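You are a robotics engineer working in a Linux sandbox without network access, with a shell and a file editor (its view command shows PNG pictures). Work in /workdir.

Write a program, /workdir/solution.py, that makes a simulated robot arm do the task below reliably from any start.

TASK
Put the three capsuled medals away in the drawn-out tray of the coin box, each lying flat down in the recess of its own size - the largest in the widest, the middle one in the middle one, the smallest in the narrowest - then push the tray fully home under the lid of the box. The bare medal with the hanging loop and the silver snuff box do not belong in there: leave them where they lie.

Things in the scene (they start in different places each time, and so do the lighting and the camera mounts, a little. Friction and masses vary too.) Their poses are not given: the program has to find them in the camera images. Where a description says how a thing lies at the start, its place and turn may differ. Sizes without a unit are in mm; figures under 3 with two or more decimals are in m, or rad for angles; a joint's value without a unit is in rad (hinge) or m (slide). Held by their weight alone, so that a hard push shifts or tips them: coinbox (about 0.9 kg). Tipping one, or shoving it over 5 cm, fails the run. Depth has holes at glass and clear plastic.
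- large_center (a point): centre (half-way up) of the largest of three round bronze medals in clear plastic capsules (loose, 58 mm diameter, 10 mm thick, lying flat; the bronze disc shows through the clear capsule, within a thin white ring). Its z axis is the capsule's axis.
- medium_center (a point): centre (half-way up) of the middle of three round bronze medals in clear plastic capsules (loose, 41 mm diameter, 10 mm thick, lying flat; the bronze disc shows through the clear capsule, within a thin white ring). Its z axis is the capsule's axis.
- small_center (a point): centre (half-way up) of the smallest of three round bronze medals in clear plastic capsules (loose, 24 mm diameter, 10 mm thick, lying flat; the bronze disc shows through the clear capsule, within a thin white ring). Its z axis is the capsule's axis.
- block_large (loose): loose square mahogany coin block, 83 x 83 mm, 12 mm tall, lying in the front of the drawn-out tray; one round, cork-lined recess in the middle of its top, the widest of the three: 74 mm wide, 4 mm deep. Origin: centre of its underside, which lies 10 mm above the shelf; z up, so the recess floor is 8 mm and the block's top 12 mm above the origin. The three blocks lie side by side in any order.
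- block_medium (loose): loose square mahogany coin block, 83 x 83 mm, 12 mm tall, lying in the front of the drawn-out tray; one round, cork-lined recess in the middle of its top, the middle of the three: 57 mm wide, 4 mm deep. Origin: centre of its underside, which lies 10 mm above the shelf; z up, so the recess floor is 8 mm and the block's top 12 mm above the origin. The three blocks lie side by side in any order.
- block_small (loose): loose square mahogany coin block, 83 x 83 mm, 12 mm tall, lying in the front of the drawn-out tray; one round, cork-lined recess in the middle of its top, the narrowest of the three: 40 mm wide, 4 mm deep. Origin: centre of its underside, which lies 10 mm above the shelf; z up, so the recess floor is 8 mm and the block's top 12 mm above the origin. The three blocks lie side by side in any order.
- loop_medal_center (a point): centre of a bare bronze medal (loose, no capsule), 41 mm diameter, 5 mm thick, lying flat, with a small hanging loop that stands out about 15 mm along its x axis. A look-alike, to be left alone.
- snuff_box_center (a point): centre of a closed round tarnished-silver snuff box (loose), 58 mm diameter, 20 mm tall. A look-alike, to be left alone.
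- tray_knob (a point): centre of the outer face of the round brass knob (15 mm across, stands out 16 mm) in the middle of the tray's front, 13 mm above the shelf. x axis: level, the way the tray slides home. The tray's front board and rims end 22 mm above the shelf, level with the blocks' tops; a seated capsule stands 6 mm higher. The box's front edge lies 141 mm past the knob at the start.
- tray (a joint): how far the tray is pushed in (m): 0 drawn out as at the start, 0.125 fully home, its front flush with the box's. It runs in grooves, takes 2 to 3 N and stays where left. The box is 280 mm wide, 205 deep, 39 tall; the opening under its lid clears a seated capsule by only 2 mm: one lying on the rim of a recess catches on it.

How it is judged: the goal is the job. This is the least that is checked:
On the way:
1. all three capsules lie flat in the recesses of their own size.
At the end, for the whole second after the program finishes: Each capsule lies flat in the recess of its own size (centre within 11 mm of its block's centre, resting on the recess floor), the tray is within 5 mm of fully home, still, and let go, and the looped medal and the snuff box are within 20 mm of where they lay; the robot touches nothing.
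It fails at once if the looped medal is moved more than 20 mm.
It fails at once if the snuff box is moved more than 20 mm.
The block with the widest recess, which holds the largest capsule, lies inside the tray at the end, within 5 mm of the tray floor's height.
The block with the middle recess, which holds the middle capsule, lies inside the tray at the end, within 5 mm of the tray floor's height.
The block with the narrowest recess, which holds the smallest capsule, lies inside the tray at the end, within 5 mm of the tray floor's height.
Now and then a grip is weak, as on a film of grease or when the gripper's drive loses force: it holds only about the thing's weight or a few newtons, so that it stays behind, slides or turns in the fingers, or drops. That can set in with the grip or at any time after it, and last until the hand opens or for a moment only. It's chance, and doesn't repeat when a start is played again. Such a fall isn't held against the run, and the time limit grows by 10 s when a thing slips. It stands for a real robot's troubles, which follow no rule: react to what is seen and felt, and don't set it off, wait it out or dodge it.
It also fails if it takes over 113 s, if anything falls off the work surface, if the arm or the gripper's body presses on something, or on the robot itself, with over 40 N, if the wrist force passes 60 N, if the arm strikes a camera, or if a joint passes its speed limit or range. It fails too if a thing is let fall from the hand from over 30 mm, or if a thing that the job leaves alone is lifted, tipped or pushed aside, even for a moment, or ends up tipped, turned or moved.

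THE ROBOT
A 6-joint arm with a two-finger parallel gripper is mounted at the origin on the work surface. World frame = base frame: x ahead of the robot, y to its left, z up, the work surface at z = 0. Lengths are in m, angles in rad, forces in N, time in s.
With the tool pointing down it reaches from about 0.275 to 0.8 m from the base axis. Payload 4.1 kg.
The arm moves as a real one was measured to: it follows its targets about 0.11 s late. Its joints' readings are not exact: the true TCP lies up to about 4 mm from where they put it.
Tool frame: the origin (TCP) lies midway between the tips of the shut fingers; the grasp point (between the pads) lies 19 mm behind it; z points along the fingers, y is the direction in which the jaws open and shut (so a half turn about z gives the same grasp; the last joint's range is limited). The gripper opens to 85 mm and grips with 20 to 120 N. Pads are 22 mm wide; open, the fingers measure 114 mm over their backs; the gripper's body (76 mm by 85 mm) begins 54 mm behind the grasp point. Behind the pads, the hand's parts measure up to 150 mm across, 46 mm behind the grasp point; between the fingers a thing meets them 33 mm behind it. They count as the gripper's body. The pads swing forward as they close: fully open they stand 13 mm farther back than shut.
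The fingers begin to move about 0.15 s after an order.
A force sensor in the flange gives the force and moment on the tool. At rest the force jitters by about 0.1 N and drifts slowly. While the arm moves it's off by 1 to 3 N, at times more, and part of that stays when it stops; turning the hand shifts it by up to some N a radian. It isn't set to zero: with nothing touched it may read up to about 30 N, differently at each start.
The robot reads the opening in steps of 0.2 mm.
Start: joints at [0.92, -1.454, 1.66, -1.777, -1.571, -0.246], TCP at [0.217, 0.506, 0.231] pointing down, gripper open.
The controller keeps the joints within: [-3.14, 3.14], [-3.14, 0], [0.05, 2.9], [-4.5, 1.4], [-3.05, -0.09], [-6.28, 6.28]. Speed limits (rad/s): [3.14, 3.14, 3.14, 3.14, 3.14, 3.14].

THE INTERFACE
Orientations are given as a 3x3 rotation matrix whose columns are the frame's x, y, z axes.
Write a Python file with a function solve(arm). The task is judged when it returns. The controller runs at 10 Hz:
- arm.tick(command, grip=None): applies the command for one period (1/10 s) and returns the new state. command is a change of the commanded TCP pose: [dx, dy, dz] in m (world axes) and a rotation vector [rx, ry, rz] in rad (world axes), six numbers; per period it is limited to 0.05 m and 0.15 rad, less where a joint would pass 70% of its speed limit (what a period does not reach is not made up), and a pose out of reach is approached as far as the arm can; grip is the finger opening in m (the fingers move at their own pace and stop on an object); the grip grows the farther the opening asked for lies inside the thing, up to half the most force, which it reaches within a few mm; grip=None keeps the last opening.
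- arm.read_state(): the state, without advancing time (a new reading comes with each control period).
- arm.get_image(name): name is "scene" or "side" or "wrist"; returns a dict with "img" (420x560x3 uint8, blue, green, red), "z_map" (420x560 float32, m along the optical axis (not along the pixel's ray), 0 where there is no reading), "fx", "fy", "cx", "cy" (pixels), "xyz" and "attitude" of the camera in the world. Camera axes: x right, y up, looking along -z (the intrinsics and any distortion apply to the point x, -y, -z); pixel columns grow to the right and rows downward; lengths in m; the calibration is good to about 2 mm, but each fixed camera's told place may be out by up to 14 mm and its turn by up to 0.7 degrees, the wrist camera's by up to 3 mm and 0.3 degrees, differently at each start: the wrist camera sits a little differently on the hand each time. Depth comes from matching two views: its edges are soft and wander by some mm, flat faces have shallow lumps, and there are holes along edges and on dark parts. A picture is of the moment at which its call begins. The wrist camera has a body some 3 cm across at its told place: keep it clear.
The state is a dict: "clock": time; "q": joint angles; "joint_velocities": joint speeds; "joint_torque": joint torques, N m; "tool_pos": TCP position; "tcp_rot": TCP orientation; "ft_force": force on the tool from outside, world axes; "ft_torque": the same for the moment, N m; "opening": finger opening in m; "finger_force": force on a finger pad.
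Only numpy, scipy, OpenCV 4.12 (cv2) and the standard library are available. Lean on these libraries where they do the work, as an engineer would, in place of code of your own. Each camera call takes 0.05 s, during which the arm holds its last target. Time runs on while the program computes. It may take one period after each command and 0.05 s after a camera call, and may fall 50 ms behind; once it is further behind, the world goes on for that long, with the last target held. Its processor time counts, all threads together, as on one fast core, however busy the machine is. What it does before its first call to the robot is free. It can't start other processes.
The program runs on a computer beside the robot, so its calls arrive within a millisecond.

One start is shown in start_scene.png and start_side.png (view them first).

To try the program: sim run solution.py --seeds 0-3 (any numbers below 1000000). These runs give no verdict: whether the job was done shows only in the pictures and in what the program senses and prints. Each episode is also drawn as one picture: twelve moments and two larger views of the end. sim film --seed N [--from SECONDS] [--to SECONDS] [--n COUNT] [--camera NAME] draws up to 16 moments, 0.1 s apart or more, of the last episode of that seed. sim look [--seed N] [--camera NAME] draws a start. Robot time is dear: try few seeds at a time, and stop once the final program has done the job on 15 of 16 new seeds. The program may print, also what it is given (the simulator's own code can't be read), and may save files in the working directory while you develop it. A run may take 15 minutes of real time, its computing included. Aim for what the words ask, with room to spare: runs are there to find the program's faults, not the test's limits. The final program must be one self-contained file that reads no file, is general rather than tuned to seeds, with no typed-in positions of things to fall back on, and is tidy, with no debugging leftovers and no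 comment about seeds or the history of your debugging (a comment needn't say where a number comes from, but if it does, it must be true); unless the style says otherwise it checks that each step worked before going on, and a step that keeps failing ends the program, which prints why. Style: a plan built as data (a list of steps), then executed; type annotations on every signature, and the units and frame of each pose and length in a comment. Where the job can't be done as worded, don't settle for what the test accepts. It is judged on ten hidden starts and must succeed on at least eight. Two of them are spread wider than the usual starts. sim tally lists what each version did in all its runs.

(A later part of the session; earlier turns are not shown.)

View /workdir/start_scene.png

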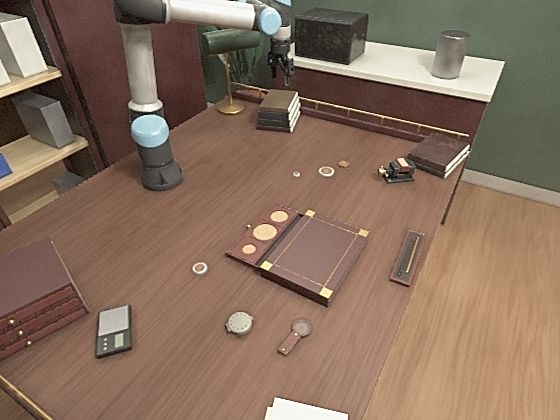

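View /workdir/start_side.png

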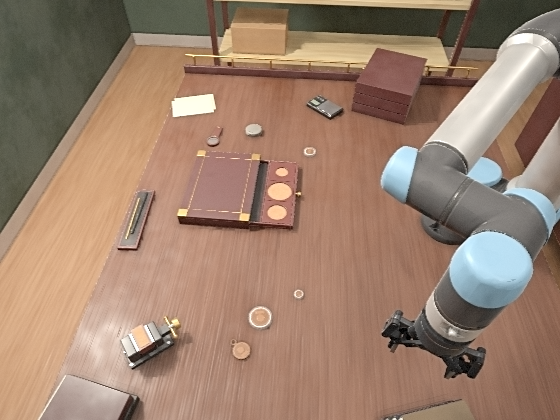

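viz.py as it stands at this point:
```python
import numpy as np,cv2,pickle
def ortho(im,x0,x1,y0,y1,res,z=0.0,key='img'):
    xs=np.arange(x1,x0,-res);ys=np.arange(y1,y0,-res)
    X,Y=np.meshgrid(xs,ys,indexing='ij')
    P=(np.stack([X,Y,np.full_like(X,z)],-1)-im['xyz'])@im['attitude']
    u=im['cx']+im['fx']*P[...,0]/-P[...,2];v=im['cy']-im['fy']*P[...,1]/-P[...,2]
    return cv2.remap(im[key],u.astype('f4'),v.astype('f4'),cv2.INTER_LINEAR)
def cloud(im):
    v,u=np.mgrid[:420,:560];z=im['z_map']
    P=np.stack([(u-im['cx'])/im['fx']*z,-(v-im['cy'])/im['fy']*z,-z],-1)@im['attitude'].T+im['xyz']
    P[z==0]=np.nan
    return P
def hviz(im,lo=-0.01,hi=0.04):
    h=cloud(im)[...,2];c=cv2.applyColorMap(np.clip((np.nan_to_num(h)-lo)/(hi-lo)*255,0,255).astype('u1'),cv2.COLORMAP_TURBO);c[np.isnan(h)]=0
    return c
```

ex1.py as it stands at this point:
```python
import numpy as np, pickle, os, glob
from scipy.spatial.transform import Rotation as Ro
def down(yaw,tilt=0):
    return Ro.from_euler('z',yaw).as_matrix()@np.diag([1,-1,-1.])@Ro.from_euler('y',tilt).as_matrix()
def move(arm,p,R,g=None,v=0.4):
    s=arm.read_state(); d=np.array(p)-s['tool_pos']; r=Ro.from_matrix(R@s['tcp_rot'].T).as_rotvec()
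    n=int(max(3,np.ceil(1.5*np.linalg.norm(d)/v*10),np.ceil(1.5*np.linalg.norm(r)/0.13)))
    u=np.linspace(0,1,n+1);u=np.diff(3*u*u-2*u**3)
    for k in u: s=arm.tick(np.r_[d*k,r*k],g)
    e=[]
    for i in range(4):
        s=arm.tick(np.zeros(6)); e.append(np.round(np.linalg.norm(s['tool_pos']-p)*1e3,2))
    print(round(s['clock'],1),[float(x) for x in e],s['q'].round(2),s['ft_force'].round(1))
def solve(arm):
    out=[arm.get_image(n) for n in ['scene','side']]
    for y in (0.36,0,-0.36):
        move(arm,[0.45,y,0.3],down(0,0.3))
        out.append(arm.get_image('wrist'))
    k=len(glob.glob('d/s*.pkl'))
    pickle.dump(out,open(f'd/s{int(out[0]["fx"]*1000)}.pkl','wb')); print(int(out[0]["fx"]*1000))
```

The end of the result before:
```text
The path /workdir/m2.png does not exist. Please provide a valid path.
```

```bash
cd /workdir; mv d/s374723.pkl d/s6.pkl; python3 -c "
from viz import *
d=pickle.load(open('d/s6.pkl','rb'))
O=[ortho(i,0,1,-.7,.7,.0025) for i in d[:2]]
for o in O:
  for i in range(0,560,40): o[::4,i]=255
  for i in range(0,400,40): o[i,::4]=255
o=cv2.resize(np.hstack(O+[O[0]*0])[:,:1680],(1680,400))
cv2.imwrite('m2.png',np.vstack([np.hstack([i['img'] for i in d[2:]]),np.hstack([hviz(i) for i in d[2:]]),o]))
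"
```

View /workdir/m2.png

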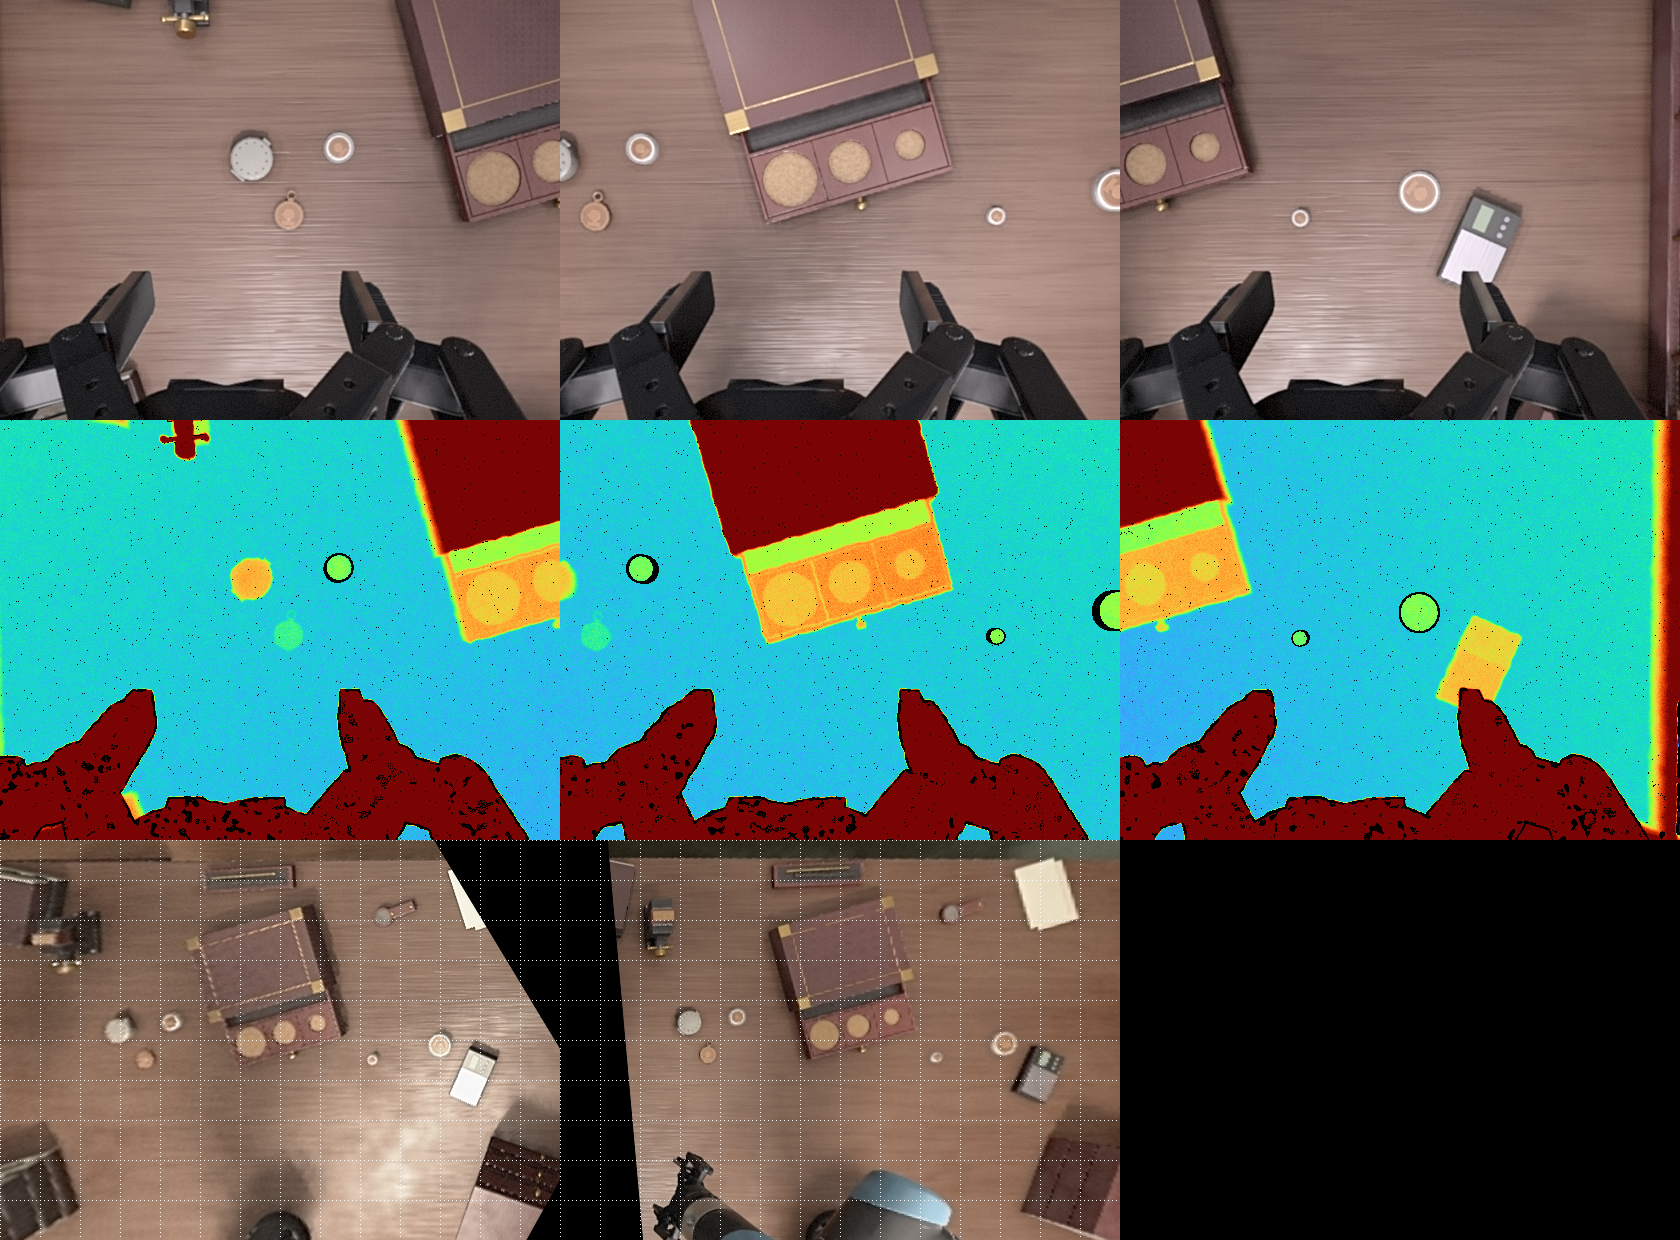

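```bash
cd /workdir; cat > ex2.py <<'E'
import numpy as np, pickle, sys
sys.path.insert(0,'/workdir')
from ex1 import move,down
def solve(arm):
    tag=int(abs(arm.read_state()['ft_force'][1])*1000)
    out=[arm.get_image(n) for n in ['scene','side']]
    for y in (0.36,0,-0.36):
        move(arm,[0.47,y,0.3],down(0,0.3))
        out.append(arm.get_image('wrist'))
    for z in (0.2,0.1):
        move(arm,[0.35,-0.1,z],down(0,0.0),0.04); out.append(arm.get_image('wrist'))
    move(arm,[0.32,-0.1,0.014],down(0),0.04,v=.2); out.append(arm.get_image('wrist'))
    f0=arm.read_state()['ft_force']
    for i in range(30):
        s=arm.tick([0,0,-.001,0,0,0]); f=s['ft_force']-f0; print(round(s['tool_pos'][2]*1e3,2),f.round(2))
        if f[2]>3:break
    for i in range(4):
        s=arm.tick([0,0,.001*(i>1),0,0,0]); f=s['ft_force']-f0; print(' ',round(s['tool_pos'][2]*1e3,2),f.round(2))
    move(arm,[0.32,-0.1,0.05],down(0),0.0,v=.2); out.append(arm.get_image('wrist'))
    pickle.dump(out,open(f'd/t{tag}.pkl','wb')); print(tag)
E
sim run ex2.py --seeds 1-3
python3 -c "
from viz import *
d=pickle.load(open('d/s6.pkl','rb'))
cv2.imwrite('m2.png',np.vstack([ortho(d[2],.42,.6,.2,.48,.0003,.015)[:590,:900],ortho(d[4],.42,.6,-.44,-.16,.0003,.015)[:590,:900]]))
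"
```

View /workdir/m2.png

```text
seed 1: stopped at 10.93 s: the force at the wrist passed 60 N (10.93 s)
  peaks (forces smoothed over 0.04 s; joint_speed as a share of its limit): {'wrist_N': 62.86, 'joint_speed': 0.34}
  printed:
    1.9 [1.24, 0.16, 0.03, 0.01] [ 0.49 -1.5   1.64 -1.97 -1.71  0.47] [ -3.  -11.   -5.8]
    3.8 [1.41, 0.14, 0.0, 0.01] [-0.35 -1.86  1.95 -1.95 -1.47 -0.34] [-1.6 -9.8 -6.3]
    5.6 [1.42, 0.18, 0.04, 0.01] [-1.   -1.51  1.62 -1.84 -1.32 -0.98] [ -3.  -10.7  -5.1]
    7.2 [1.75, 0.28, 0.06, 0.02] [-0.66 -1.91  2.15 -1.8  -1.57 -0.66] [ -1.7 -12.   -4.6]
    8.1 [3.75, 0.49, 0.07, 0.01] [-0.66 -1.8   2.35 -2.12 -1.57 -0.66] [ -1.6 -11.7  -4.1]
    9.2 [1.24, 0.17, 0.02, 0.01] [-0.71 -1.68  2.55 -2.43 -1.57 -0.71] [ -1.4 -11.2  -4.8]
    13.81 [-0.32  0.05 -0.39]
    13.0 [ 0.12 -0.27 -0.12]
    12.02 [-0.13  0.67  0.57]
    11.02 [0.17 0.49 0.88]
    10.02 [-1.22 -0.08  1.24]
    9.02 [-1.32  0.22  0.01]
    8.02 [-0.7   0.1  -0.44]
    7.02 [-0.18 -0.01  0.11]
    6.02 [0.46 0.07 0.69]
    5.02 [ 0.37 -0.27 -0.01]
    4.02 [ 0.01 -0.01  0.26]
    3.02 [0.43 0.68 0.72]
    2.03 [ 0.61  0.6  -0.11]
    1.02 [-0.22  0.2   0.18]
    0.02 [-0.16  0.19  0.31]
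    -0.58 [-20.38  15.61  58.24]
seed 2: stopped at 10.93 s: the force at the wrist passed 60 N (10.93 s)
  peaks (forces smoothed over 0.04 s; joint_speed as a share of its limit): {'wrist_N': 62.88, 'joint_speed': 0.34}
  printed:
    1.9 [1.24, 0.17, 0.02, 0.01] [ 0.49 -1.5   1.64 -1.97 -1.71  0.47] [ -2.8  -5.  -17.1]
    3.8 [1.4, 0.14, 0.01, 0.01] [-0.35 -1.86  1.95 -1.95 -1.47 -0.34] [ -1.6  -5.2 -15.7]
    5.6 [1.42, 0.19, 0.05, 0.02] [-1.   -1.51  1.62 -1.84 -1.32 -0.98] [ -2.5  -4.1 -16.1]
    7.2 [1.75, 0.27, 0.05, 0.01] [-0.66 -1.91  2.15 -1.8  -1.57 -0.66] [ -2.2  -5.6 -16.1]
    8.1 [3.74, 0.49, 0.07, 0.02] [-0.66 -1.8   2.35 -2.12 -1.57 -0.66] [ -1.3  -5.5 -15.5]
    9.2 [1.24, 0.16, 0.02, 0.0] [-0.71 -1.68  2.55 -2.43 -1.57 -0.71] [ -1.5  -5.  -16.2]
    13.8 [-0.14  0.2   0.32]
    13.0 [-0.17 -0.48  0.18]
    12.02 [-0.34 -0.58  0.32]
    11.02 [ 0.1  -0.19  0.82]
    10.03 [-0.25 -0.1   0.45]
    9.02 [-0.19 -0.21 -0.42]
    8.03 [-0.37 -0.2   0.33]
    7.03 [ 0.28 -0.2  -0.53]
    6.03 [-0.05 -0.47 -0.13]
    5.02 [ 0.44 -0.42 -0.46]
    4.03 [-0.35 -0.15 -0.  ]
    3.02 [-0.47 -0.25 -0.18]
    2.03 [-0.32 -0.42  0.03]
    1.02 [0.95 0.85 0.22]
    0.03 [ 0.24 -0.19  0.61]
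    -0.58 [-20.72  14.62  57.97]
seed 3: stopped at 10.93 s: the force at the wrist passed 60 N (10.93 s)
  peaks (forces smoothed over 0.04 s; joint_speed as a share of its limit): {'wrist_N': 62.79, 'joint_speed': 0.34}
  printed:
    1.9 [1.24, 0.17, 0.02, 0.01] [ 0.49 -1.5   1.64 -1.97 -1.71  0.47] [ 4.4 -1.2  0.4]
    3.8 [1.4, 0.13, 0.01, 0.01] [-0.35 -1.86  1.95 -1.95 -1.47 -0.34] [ 5.4 -0.5  0.4]
    5.6 [1.42, 0.18, 0.05, 0.02] [-1.   -1.51  1.62 -1.84 -1.32 -0.98] [ 5.9 -1.1  0.5]
    7.2 [1.75, 0.27, 0.04, 0.01] [-0.66 -1.91  2.15 -1.8  -1.57 -0.66] [ 5.9 -2.4  0.5]
    8.1 [3.74, 0.49, 0.07, 0.01] [-0.66 -1.8   2.35 -2.12 -1.57 -0.66] [ 5.8 -1.3  0.6]
    9.2 [1.24, 0.17, 0.02, 0.01] [-0.71 -1.68  2.55 -2.43 -1.57 -0.71] [ 5.6 -0.9  0.6]
    13.81 [-0.05 -0.38 -0.08]
    13.0 [ 0.3  -0.78  0.62]
    12.02 [-0.21 -0.34  0.36]
    11.02 [-0.37 -0.45  0.3 ]
    10.03 [-0.1  -0.28  0.27]
    9.02 [-0.15 -0.59  0.4 ]
    8.03 [-0.09 -0.27  0.2 ]
    7.03 [ 0.3   0.29 -0.15]
    6.03 [-0.27 -0.52  0.23]
    5.03 [-0.39 -1.17  0.13]
    4.03 [-0.53 -0.17 -0.85]
    3.03 [-1.3  -0.35  0.58]
    2.03 [-0.59  0.01 -0.26]
    1.02 [ 0.04 -0.59 -0.58]
    0.03 [-0.24 -0.34 -0.09]
    -0.58 [-21.27  14.65  57.7 ]
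seed 1 drawn, picture: /workdir/pics/film_10_1.png
seed 2 drawn, picture: /workdir/pics/film_10_2.png
seed 3 drawn, picture: /workdir/pics/film_10_3.png
3 run
```

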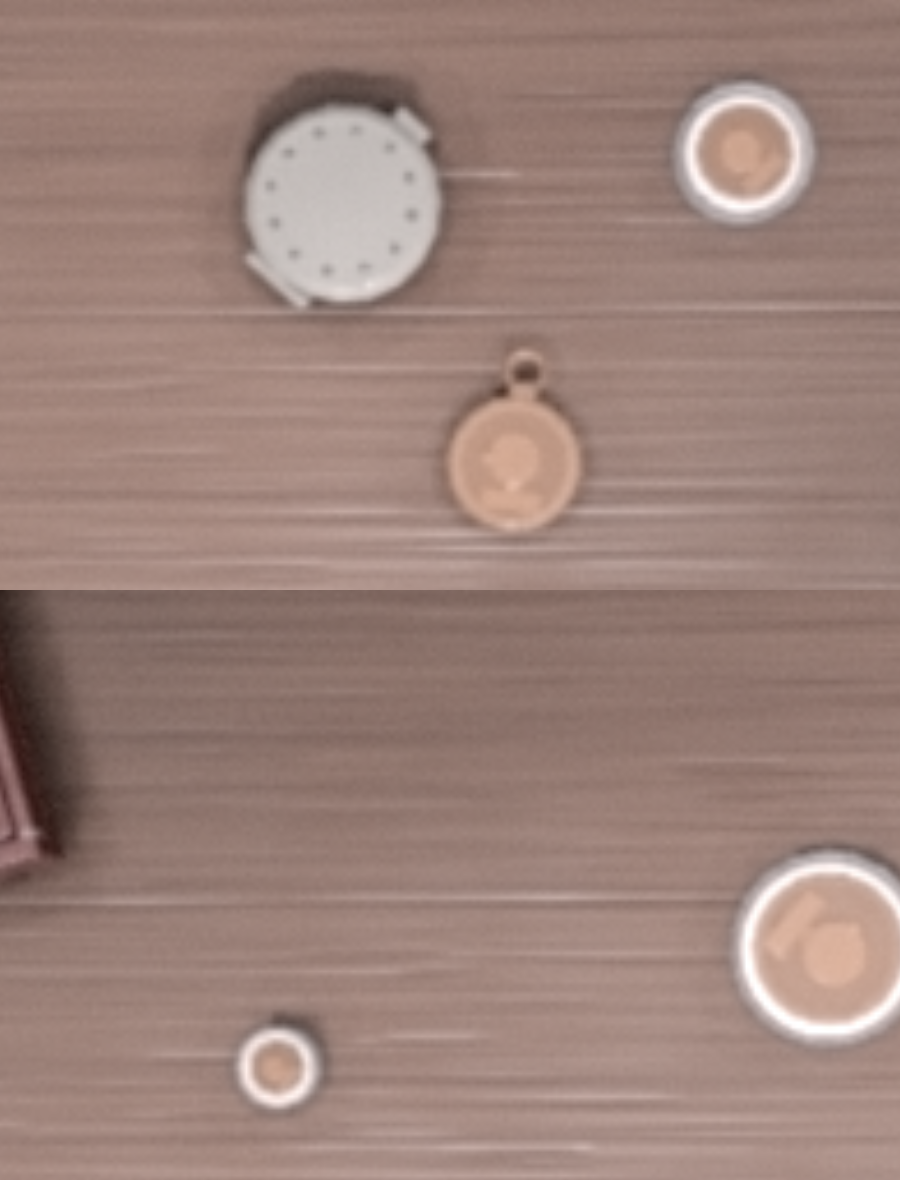

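```bash
cd /workdir; cat > ex2.py <<'E'
import numpy as np, pickle, sys
sys.path.insert(0,'/workdir')
from ex1 import move,down
def solve(arm):
    tag=int(abs(arm.read_state()['ft_force'][1])*1000)
    out=[arm.get_image(n) for n in ['scene','side']]
    def snap():
        im=arm.get_image('wrist'); im['s']=arm.read_state(); out.append(im)
    for y in (0.36,0,-0.36):
        move(arm,[0.47,y,0.3],down(0,0.3)); snap()
    for z in (0.2,0.1):
        move(arm,[0.38,-0.1,z],down(0,0.0)); snap()
    move(arm,[0.32,-0.1,0.05],down(0),0.04,v=.2); snap()
    move(arm,[0.32,-0.1,0.05],down(0),0.0,v=.2); snap()
    pickle.dump(out,open(f'd/t{tag}.pkl','wb')); print(tag)
E
sim run ex2.py --seeds 1-5 | grep -v '\[ '
python3 -c "
from viz import *
import glob
F=sorted(glob.glob('d/t*.pkl'));print(F)
D=[pickle.load(open(f,'rb')) for f in F]
np.set_printoptions(precision=2,suppress=True)
for d in D:
  s=d[2]['s'];print('cam',s['tcp_rot'].T@(d[2]['xyz']-s['tool_pos'])*1e3)
  for im in d[2:]:
    P=cloud(im).reshape(-1,3);P=P[np.abs(P[:,2])<.012]
    c=im['s']['tool_pos']*[1,1,0]
    for t in (.01,.003,.002,.002):
      A=np.c_[P[:,:2]-c[:2],np.ones(len(P))]
      if t==.01:k=np.abs(P[:,2]-np.median(P[:,2]))<.004
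      w=np.linalg.lstsq(A[k],P[k,2],rcond=None)[0];r=P[:,2]-A@w;k=np.abs(r)<t
    print('  ',im['xyz'],w*1e3,r[k].std()*1e3)
cv2.imwrite('m2.png',np.vstack([np.hstack([i['img'] for i in d[2:5]]) for d in D[:4]]))
cv2.imwrite('m.png',np.vstack([np.hstack([i['img'] for i in D[0][6:9]]),np.hstack([hviz(i,0,.12) for i in D[0][6:9]])]))
"
```

View /workdir/m2.png

View /workdir/m.png

```text
seed 1: ran (11.15 s)
  peaks (forces smoothed over 0.04 s; joint_speed as a share of its limit): {'wrist_N': 2.34, 'joint_speed': 0.33}
  printed:
    3.8 [1.41, 0.14, 0.0, 0.01] [-0.35 -1.86  1.95 -1.95 -1.47 -0.34] [-1.6 -9.8 -6.3]
    11277
seed 2: ran (11.25 s, 0.1 s of it while the program computed)
  peaks (forces smoothed over 0.04 s; joint_speed as a share of its limit): {'wrist_N': 2.35, 'joint_speed': 0.33}
  printed:
    3912
seed 3: ran (11.23 s, 0.08 s of it while the program computed)
  peaks (forces smoothed over 0.04 s; joint_speed as a share of its limit): {'wrist_N': 2.35, 'joint_speed': 0.33}
  printed:
    298
seed 4: ran (11.15 s)
  peaks (forces smoothed over 0.04 s; joint_speed as a share of its limit): {'wrist_N': 2.34, 'joint_speed': 0.33}
  printed:
    3.8 [1.41, 0.14, 0.01, 0.01] [-0.35 -1.86  1.95 -1.95 -1.47 -0.34] [-12.7   2.6  -4.6]
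    5.6 [1.42, 0.17, 0.04, 0.01] [-1.   -1.51  1.62 -1.84 -1.32 -0.98] [-13.5   2.9  -4.6]
    7.2 [1.94, 0.28, 0.04, 0.01] [-0.61 -1.83  2.09 -1.83 -1.57 -0.61] [-12.8   0.6  -3.7]
    8.0 [3.72, 0.51, 0.06, 0.01] [-0.61 -1.72  2.28 -2.14 -1.57 -0.61] [-12.4   2.5  -4.1]
    9.1 [1.48, 0.23, 0.04, 0.01] [-0.71 -1.79  2.49 -2.28 -1.57 -0.71] [-13.4   1.   -3.5]
    9.8 [0.0, 0.0, 0.0, 0.01] [-0.71 -1.79  2.49 -2.28 -1.57 -0.71] [-13.2   0.8  -3.6]
    1465
seed 5: ran (11.15 s)
  peaks (forces smoothed over 0.04 s; joint_speed as a share of its limit): {'wrist_N': 2.34, 'joint_speed': 0.33}
  printed:
    13237
seed 1 drawn, picture: /workdir/pics/film_15_1.png
seed 2 drawn, picture: /workdir/pics/film_15_2.png
seed 3 drawn, picture: /workdir/pics/film_15_3.png
seed 4 drawn, picture: /workdir/pics/film_15_4.png
seed 5 drawn, picture: /workdir/pics/film_15_5.png
5 run
['d/t11277.pkl', 'd/t13237.pkl', 'd/t1465.pkl', 'd/t298.pkl', 'd/t3912.pkl']
cam [  81.49   15.99 -143.25]
   [0.51 0.34 0.46] [4.36 2.16 3.09] 0.8110266980844003
   [ 0.51 -0.02  0.46] [ 4.52 -2.75  2.92] 0.8135827276967154
   [ 0.51 -0.38  0.46] [ 2.4  -6.02  2.96] 0.8131211983883244
   [ 0.46 -0.12  0.34] [ 3.59 -2.88  3.1 ] 0.7261584030424819
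   [ 0.46 -0.12  0.24] [ 3.61 -2.87  2.91] 0.6521278807896701
   [ 0.4  -0.12  0.19] [ 3.12 -3.27  2.72] 0.6343762669011596
   [ 0.4  -0.12  0.19] [ 3.19 -3.29  2.72] 0.6354427637947545
cam [  81.5    16.   -143.25]
   [0.51 0.34 0.46] [5.76 1.49 0.54] 0.81449053922767
   [ 0.51 -0.02  0.46] [ 5.96 -3.38  0.34] 0.8164002778943443
   [ 0.51 -0.38  0.46] [ 3.79 -6.71  0.35] 0.8142345024418934
   [ 0.46 -0.12  0.34] [ 5.03 -4.74 -0.12] 0.729993819739035
   [ 0.46 -0.12  0.24] [ 5.06 -4.72  0.04] 0.6613836661291661
   [ 0.4  -0.12  0.19] [ 4.57 -5.14  0.04] 0.6376465867488854
   [ 0.4  -0.12  0.19] [ 4.62 -5.14  0.04] 0.6347946481061993
cam [  81.49   15.99 -143.25]
   [0.51 0.34 0.46] [4.13 1.71 0.02] 0.8151214870132535
   [ 0.51 -0.02  0.46] [ 4.33 -3.19 -0.16] 0.8147382408741175
   [ 0.51 -0.38  0.46] [ 2.21 -6.45 -0.14] 0.819179771499717
   [ 0.46 -0.12  0.34] [ 3.46 -2.95 -0.38] 0.7330628722092613
   [ 0.46 -0.12  0.24] [ 3.43 -2.93 -0.41] 0.6589548516417781
   [ 0.4  -0.12  0.19] [ 2.87 -3.37 -0.51] 0.6368891010109612
   [ 0.4  -0.12  0.19] [ 2.83 -3.38 -0.51] 0.6377652165256622
cam [  81.49   15.99 -143.25]
   [0.51 0.34 0.46] [4.28 3.53 2.72] 0.8132268101869378
   [ 0.51 -0.02  0.46] [ 4.4  -1.33  2.53] 0.8143143536941867
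   [ 0.51 -0.38  0.46] [ 2.26 -4.64  2.55] 0.8150133628211002
   [ 0.46 -0.12  0.34] [ 3.52 -1.9   2.7 ] 0.7292540617146147
   [ 0.46 -0.12  0.24] [ 3.52 -1.83  2.83] 0.6619076916303992
   [ 0.4  -0.12  0.19] [ 2.98 -2.25  2.81] 0.6347830967380617
   [ 0.4  -0.12  0.19] [ 2.98 -2.26  2.81] 0.6344450060493994
cam [  81.5    16.   -143.24]
   [0.51 0.34 0.46] [ 5.74 -0.41  1.22] 0.8143545433590392
   [ 0.51 -0.02  0.46] [ 5.91 -5.32  1.03] 0.8131986512983708
   [ 0.51 -0.38  0.46] [ 3.82 -8.61  1.04] 0.8145021831366682
   [ 0.46 -0.12  0.34] [ 5.01 -6.63  1.65] 0.7292908916173818
   [ 0.46 -0.12  0.24] [ 5.08 -6.65  1.61] 0.6580859686513585
   [ 0.4  -0.12  0.19] [ 4.59 -7.06  1.52] 0.6353051741602277
   [ 0.4  -0.12  0.19] [ 4.55 -7.05  1.51] 0.6351685591154216
```

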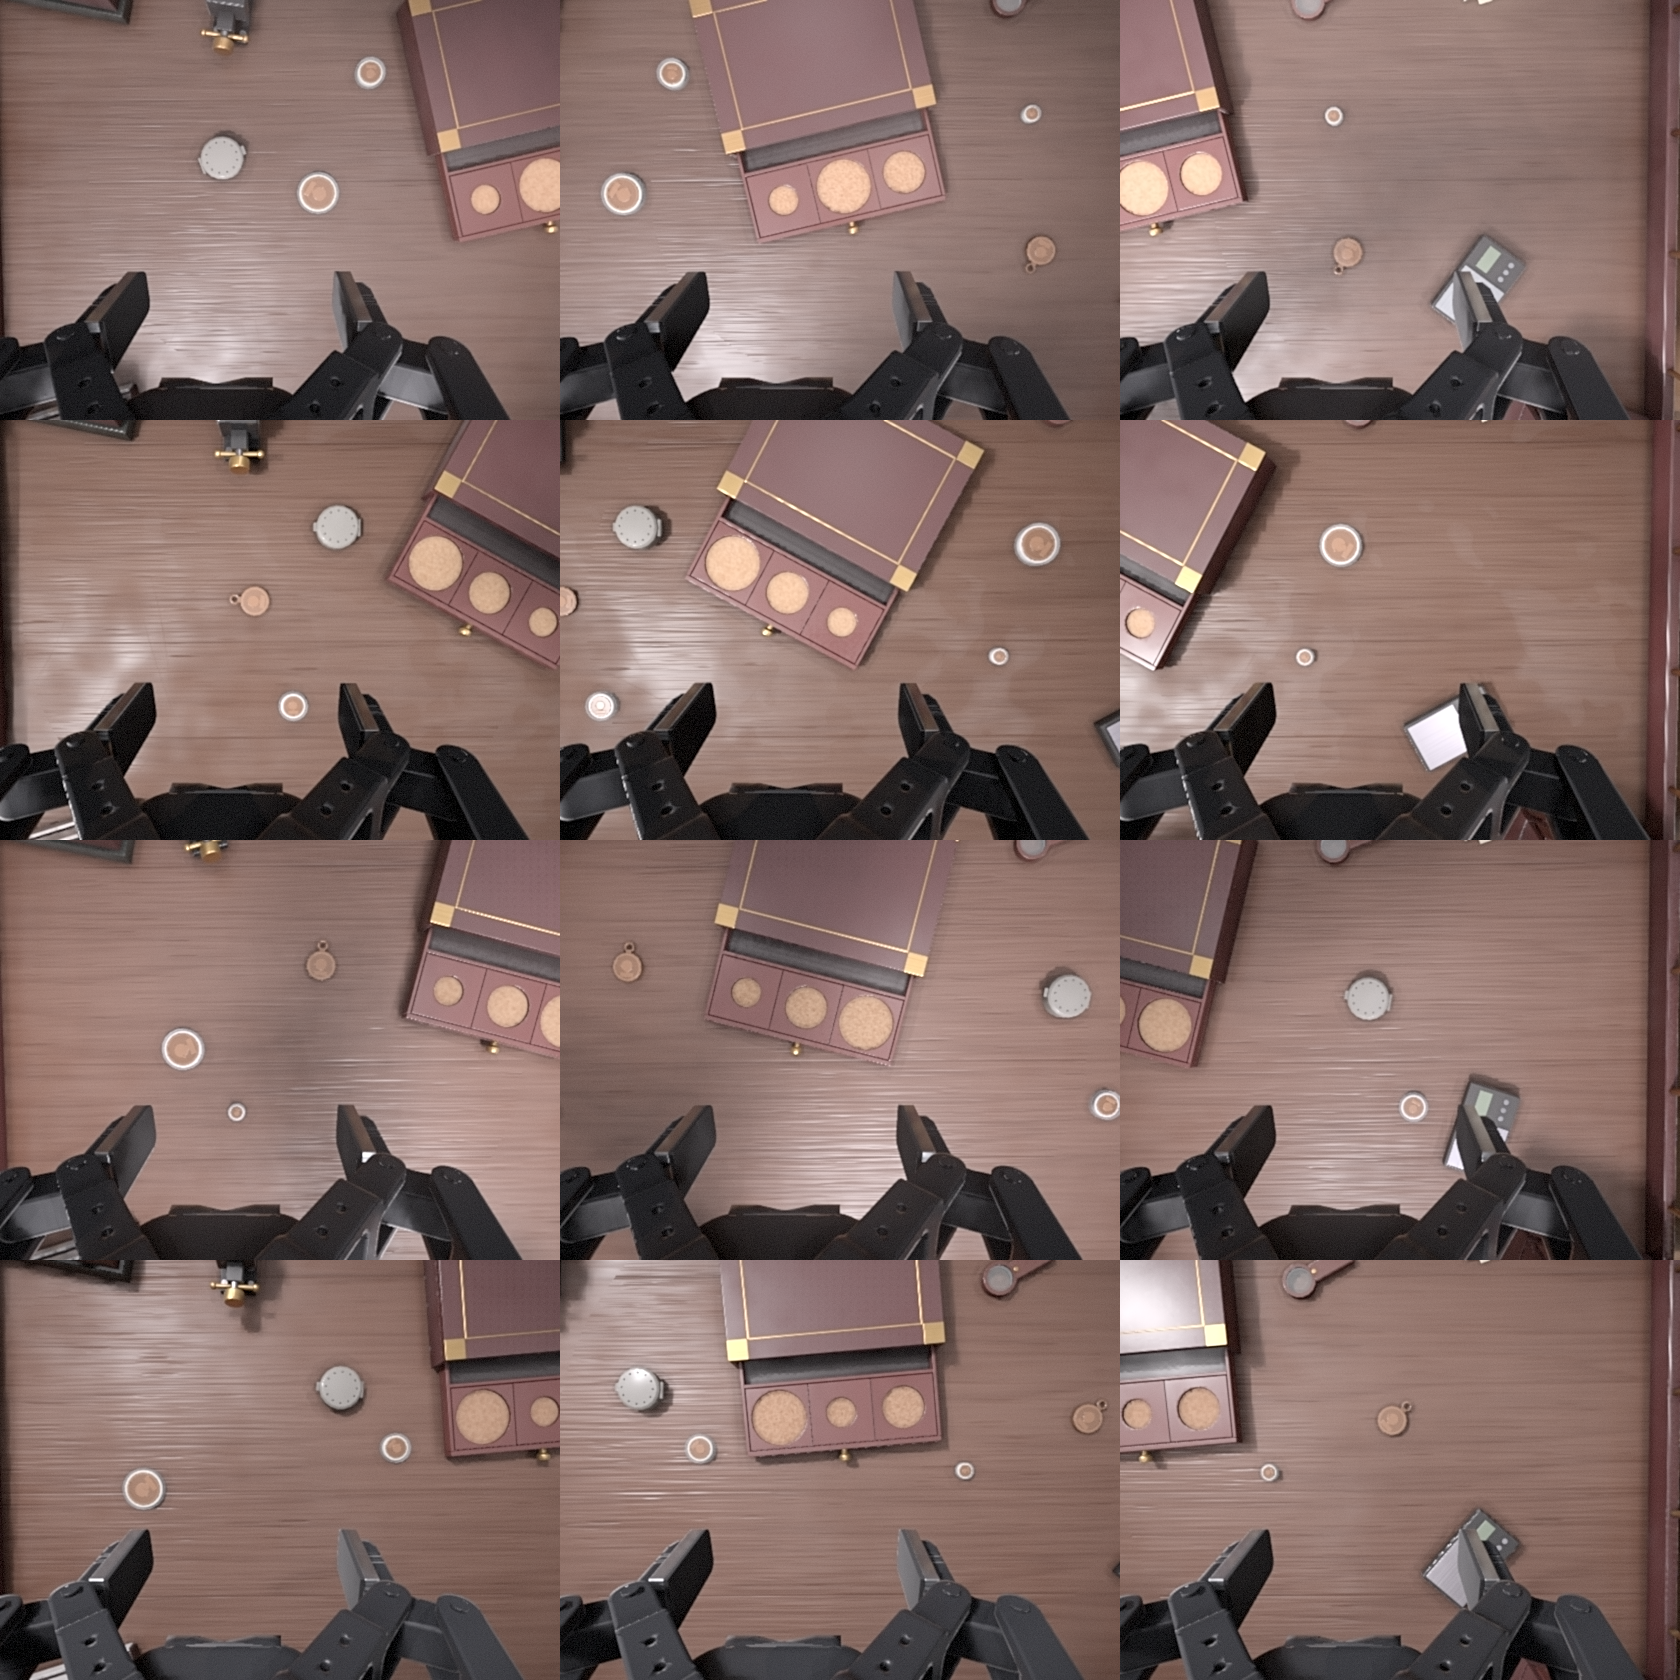

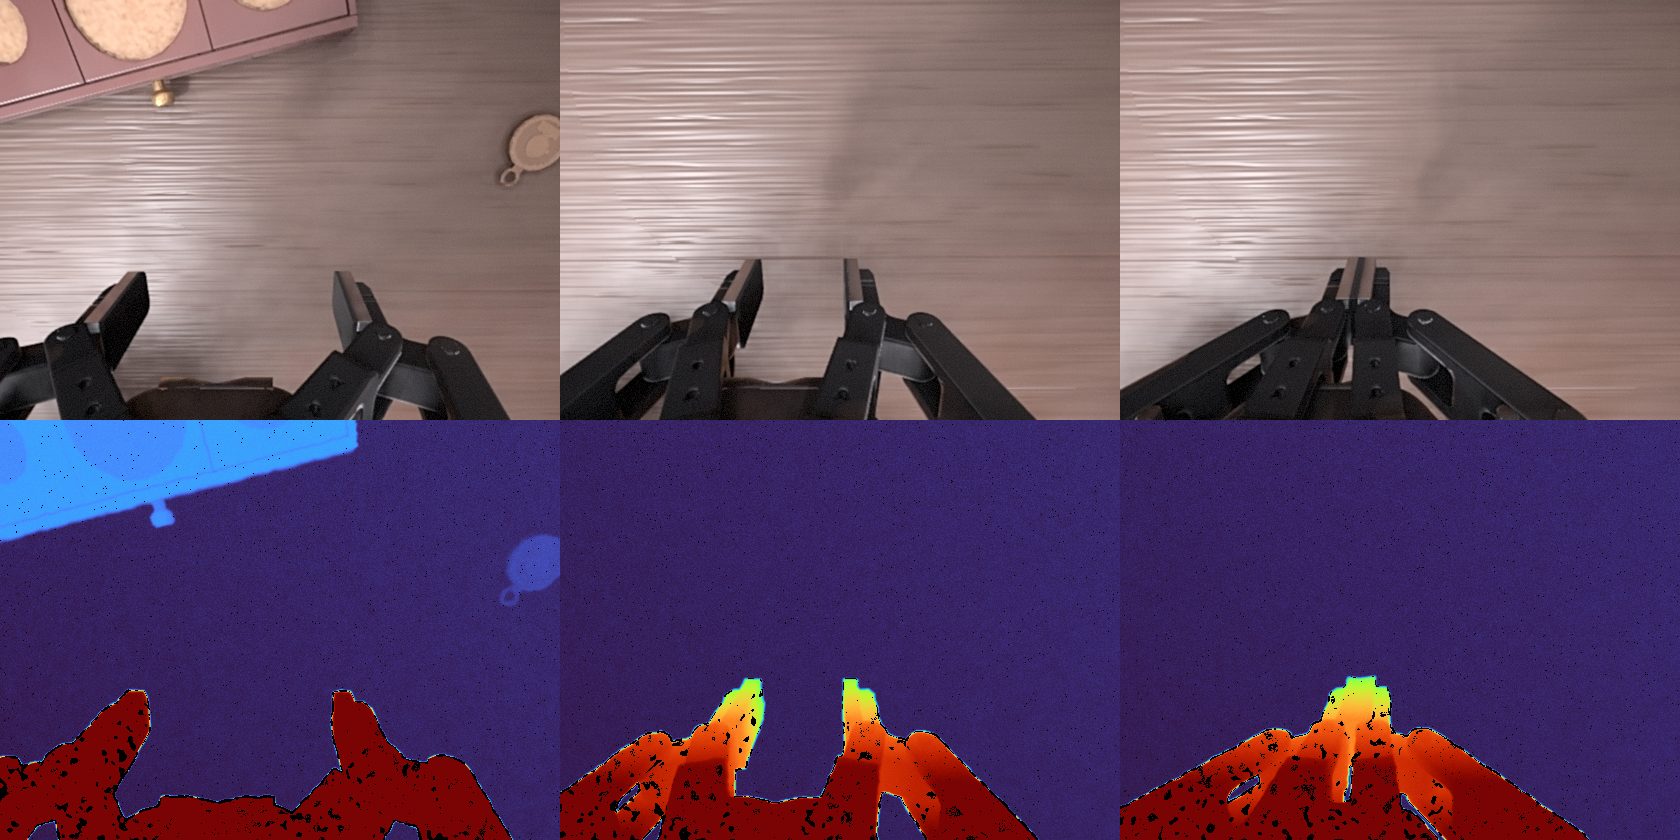

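```bash
cd /workdir; cat > a.py <<'E'
from viz import *
import glob
F=sorted(glob.glob('d/t*.pkl'))
D=[pickle.load(open(f,'rb')) for f in F]
np.set_printoptions(precision=2,suppress=True,linewidth=160)
def tool(im):
    s=im['s'];return (cloud(im)-s['tool_pos'])@s['tcp_rot']*1e3
rows=[]
for k in (3,8):
  T=tool(D[0][k]).reshape(-1,3);T=T[T[:,2]<15]
  o=np.zeros((520,1500,3),'u1')
  c=cv2.applyColorMap(np.clip((T[:,0]+15)/45*255,0,255).astype('u1'),cv2.COLORMAP_TURBO)[:,0]
  for p,cc in zip(T,c):
    cv2.circle(o,(int(500+p[1]*5),int(80-p[2]*5)),1,cc.tolist(),-1)
    cv2.circle(o,(int(1200+p[0]*5),int(80-p[2]*5)),0,cc.tolist(),-1)
  o[30::50,::5]=160;o[::5,::50]=160
  rows.append(o)
cv2.imwrite('m.png',np.vstack(rows))
cv2.imwrite('m2.png',np.vstack([np.hstack([cv2.resize(x[245:345,100:400],None,fx=2.8,fy=2.8,interpolation=0) for x in (d[3]['img'],cv2.applyColorMap(np.clip(d[3]['z_map']*600,0,255).astype('u1'),cv2.COLORMAP_TURBO))]) for d in D[:4]]))
E
python3 a.py
```

View /workdir/m.png

View /workdir/m2.png

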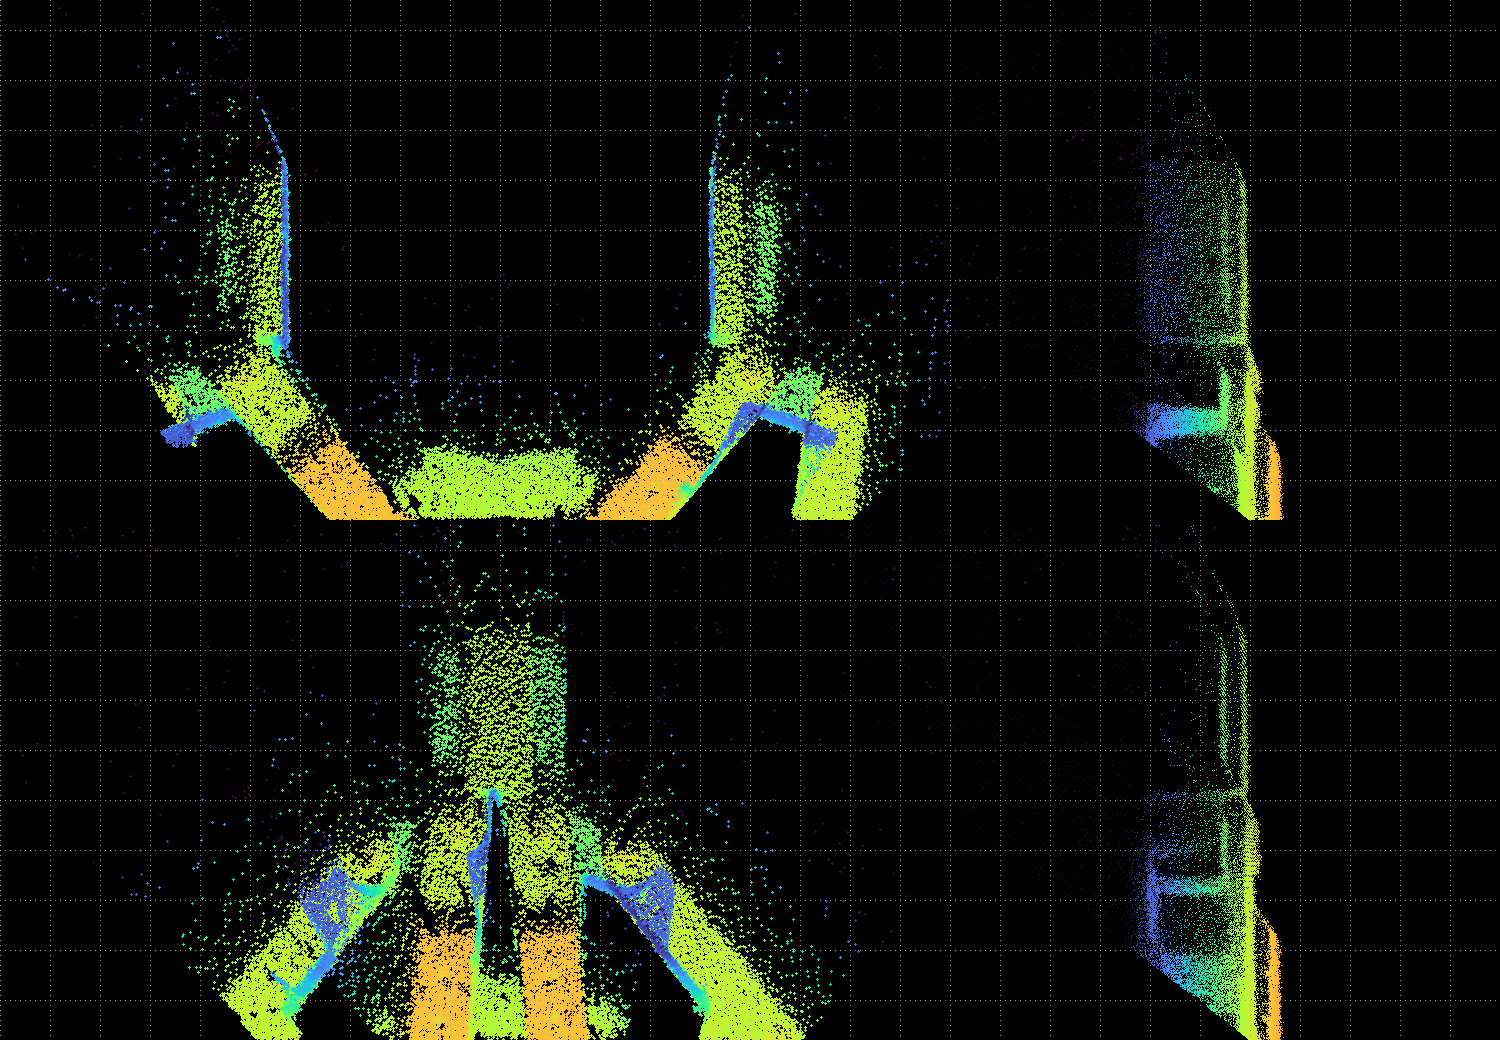

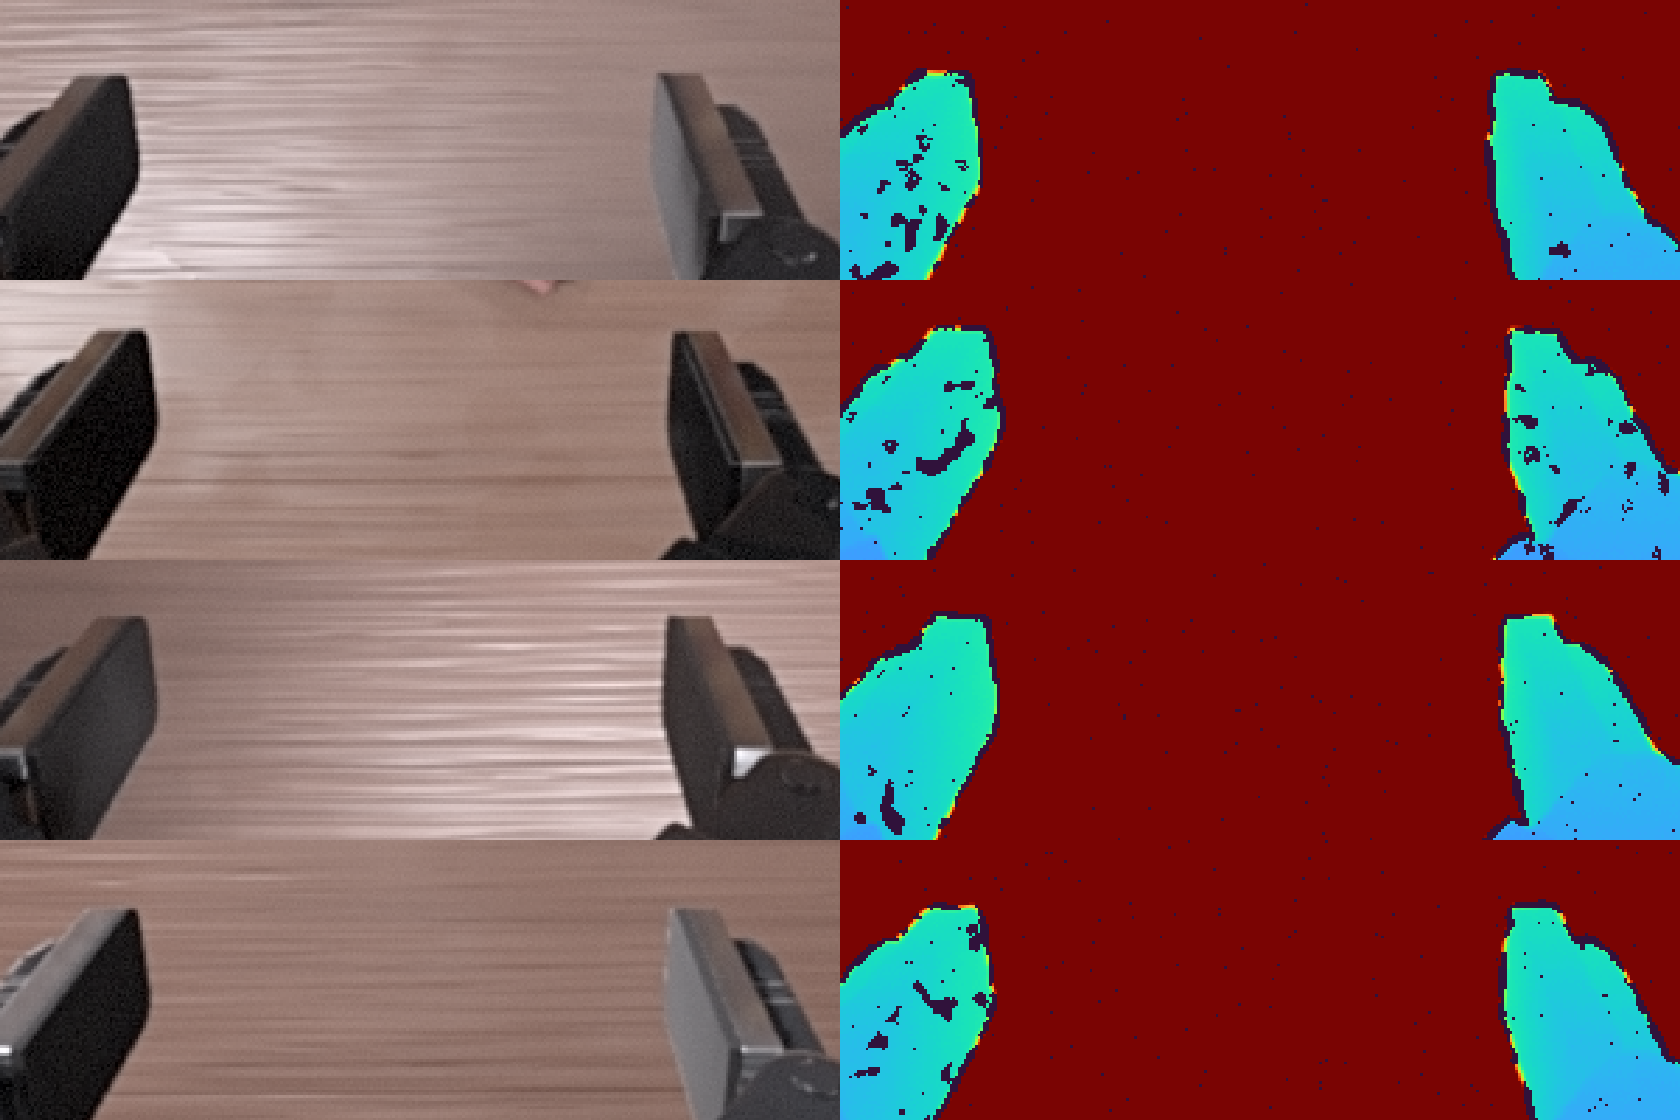

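```bash
cd /workdir; cat > a.py <<'E'
from viz import *
import glob
F=sorted(glob.glob('d/t*.pkl'))
D=[pickle.load(open(f,'rb')) for f in F]
np.set_printoptions(precision=2,suppress=True,linewidth=160)
def tool(im):
    s=im['s'];return (cloud(im)-s['tool_pos'])@s['tcp_rot']*1e3
for d,tz in zip(D,[2.72,.04,-.51,2.81,1.52]):
  for im in d[2:7]:
    T=tool(im).reshape(-1,3);T=T[T[:,2]<0]
    e=np.zeros(3)
    for tol in (6,3,2,1.5):
      x,y,z=(T-e).T;a=np.abs(y)
      pad=(z>-42)&(z<-22)
      k=pad&(np.abs(x)<4)&(np.abs(a-42.7)<tol)
      yl,yr=np.median(y[k&(y<0)]),np.median(y[k&(y>0)])
      e[1]+=(yl+yr)/2
      x,y,z=(T-e).T;a=np.abs(y)
      k=pad&(a>44)&(a<48)&(np.abs(x-11)<tol); e[0]+=np.median(x[k])-11;nx=k.sum()
      x,y,z=(T-e).T;a=np.abs(y)
      r=z+66.5+.36*(a-60)
      k=(a>56)&(a<63)&(x>-4)&(x<3)&(np.abs(r)<tol)
      zl,zr=np.median(r[k&(y<0)]),np.median(r[k&(y>0)]);e[2]+=(zl+zr)/2
    print(e,'w',round(yr-yl,2),nx,(k&(y<0)).sum(),(k&(y>0)).sum(),round(zl-zr,2),'table+ez',round(tz+e[2],2), np.polyfit(a[k],z[k],1))
  print()
E
python3 a.py
```

```text
[-2.16 -0.33 -2.44] w 85.42 588 541 493 0.06 table+ez 0.28 [ -0.37 -44.21]
[-2.22 -0.22 -2.38] w 85.32 583 535 490 0.11 table+ez 0.34 [ -0.37 -44.42]
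[-2.2  -0.26 -2.43] w 85.47 599 542 495 0.08 table+ez 0.29 [ -0.36 -44.82]
[-2.2  -0.27 -2.39] w 85.28 596 532 489 0.14 table+ez 0.33 [ -0.37 -44.48]
[-2.08 -0.27 -2.43] w 85.4 584 546 493 0.07 table+ez 0.29 [ -0.35 -45.61]

[ 0.76  2.38 -0.16] w 85.55 538 489 401 0.18 table+ez -0.12 [ -0.35 -45.31]
[ 0.73  2.36 -0.11] w 85.45 557 530 483 0.19 table+ez -0.07 [ -0.38 -43.98]
[ 0.8   2.37 -0.15] w 85.44 559 536 428 0.12 table+ez -0.11 [ -0.37 -44.1 ]
[ 0.75  2.38 -0.18] w 85.63 552 523 440 0.17 table+ez -0.14 [ -0.35 -45.4 ]
[ 0.68  2.37 -0.13] w 85.57 575 547 383 0.12 table+ez -0.09 [ -0.36 -44.76]

[-0.83  1.75  0.59] w 85.52 538 514 465 -0.06 table+ez 0.08 [ -0.37 -44.34]
[-0.8   1.83  0.57] w 85.59 541 531 446 -0.0 table+ez 0.06 [ -0.38 -43.93]
[-0.82  1.93  0.6 ] w 85.59 558 519 459 0.02 table+ez 0.09 [ -0.38 -43.95]
[-0.81  1.88  0.61] w 85.43 565 503 469 0.02 table+ez 0.1 [ -0.38 -43.98]
[-0.77  1.86  0.58] w 85.56 548 512 480 -0.02 table+ez 0.07 [ -0.38 -43.97]

[-0.95  1.72 -2.86] w 85.83 560 447 494 -0.24 table+ez -0.05 [ -0.36 -44.94]
[-0.98  1.67 -2.81] w 85.8 575 481 470 -0.3 table+ez 0.0 [ -0.37 -44.18]
[-0.99  1.66 -2.87] w 85.61 580 454 481 -0.28 table+ez -0.06 [ -0.36 -44.78]
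[-0.98  1.71 -2.93] w 85.74 572 518 503 -0.22 table+ez -0.12 [ -0.35 -45.26]
[-0.99  1.71 -2.86] w 85.76 590 501 500 -0.25 table+ez -0.05 [ -0.36 -45.1 ]

[-3.34  2.05 -1.39] w 85.47 576 461 477 0.61 table+ez 0.13 [ -0.35 -45.41]
[-3.3   1.95 -1.41] w 85.44 578 514 393 0.56 table+ez 0.11 [ -0.36 -44.97]
[-3.38  1.97 -1.41] w 85.29 566 510 431 0.58 table+ez 0.11 [ -0.36 -44.62]
[-3.36  2.02 -1.39] w 85.38 576 500 437 0.58 table+ez 0.13 [ -0.35 -45.36]
[-3.34  2.03 -1.5 ] w 85.43 582 503 396 0.55 table+ez 0.02 [ -0.38 -43.59]
```

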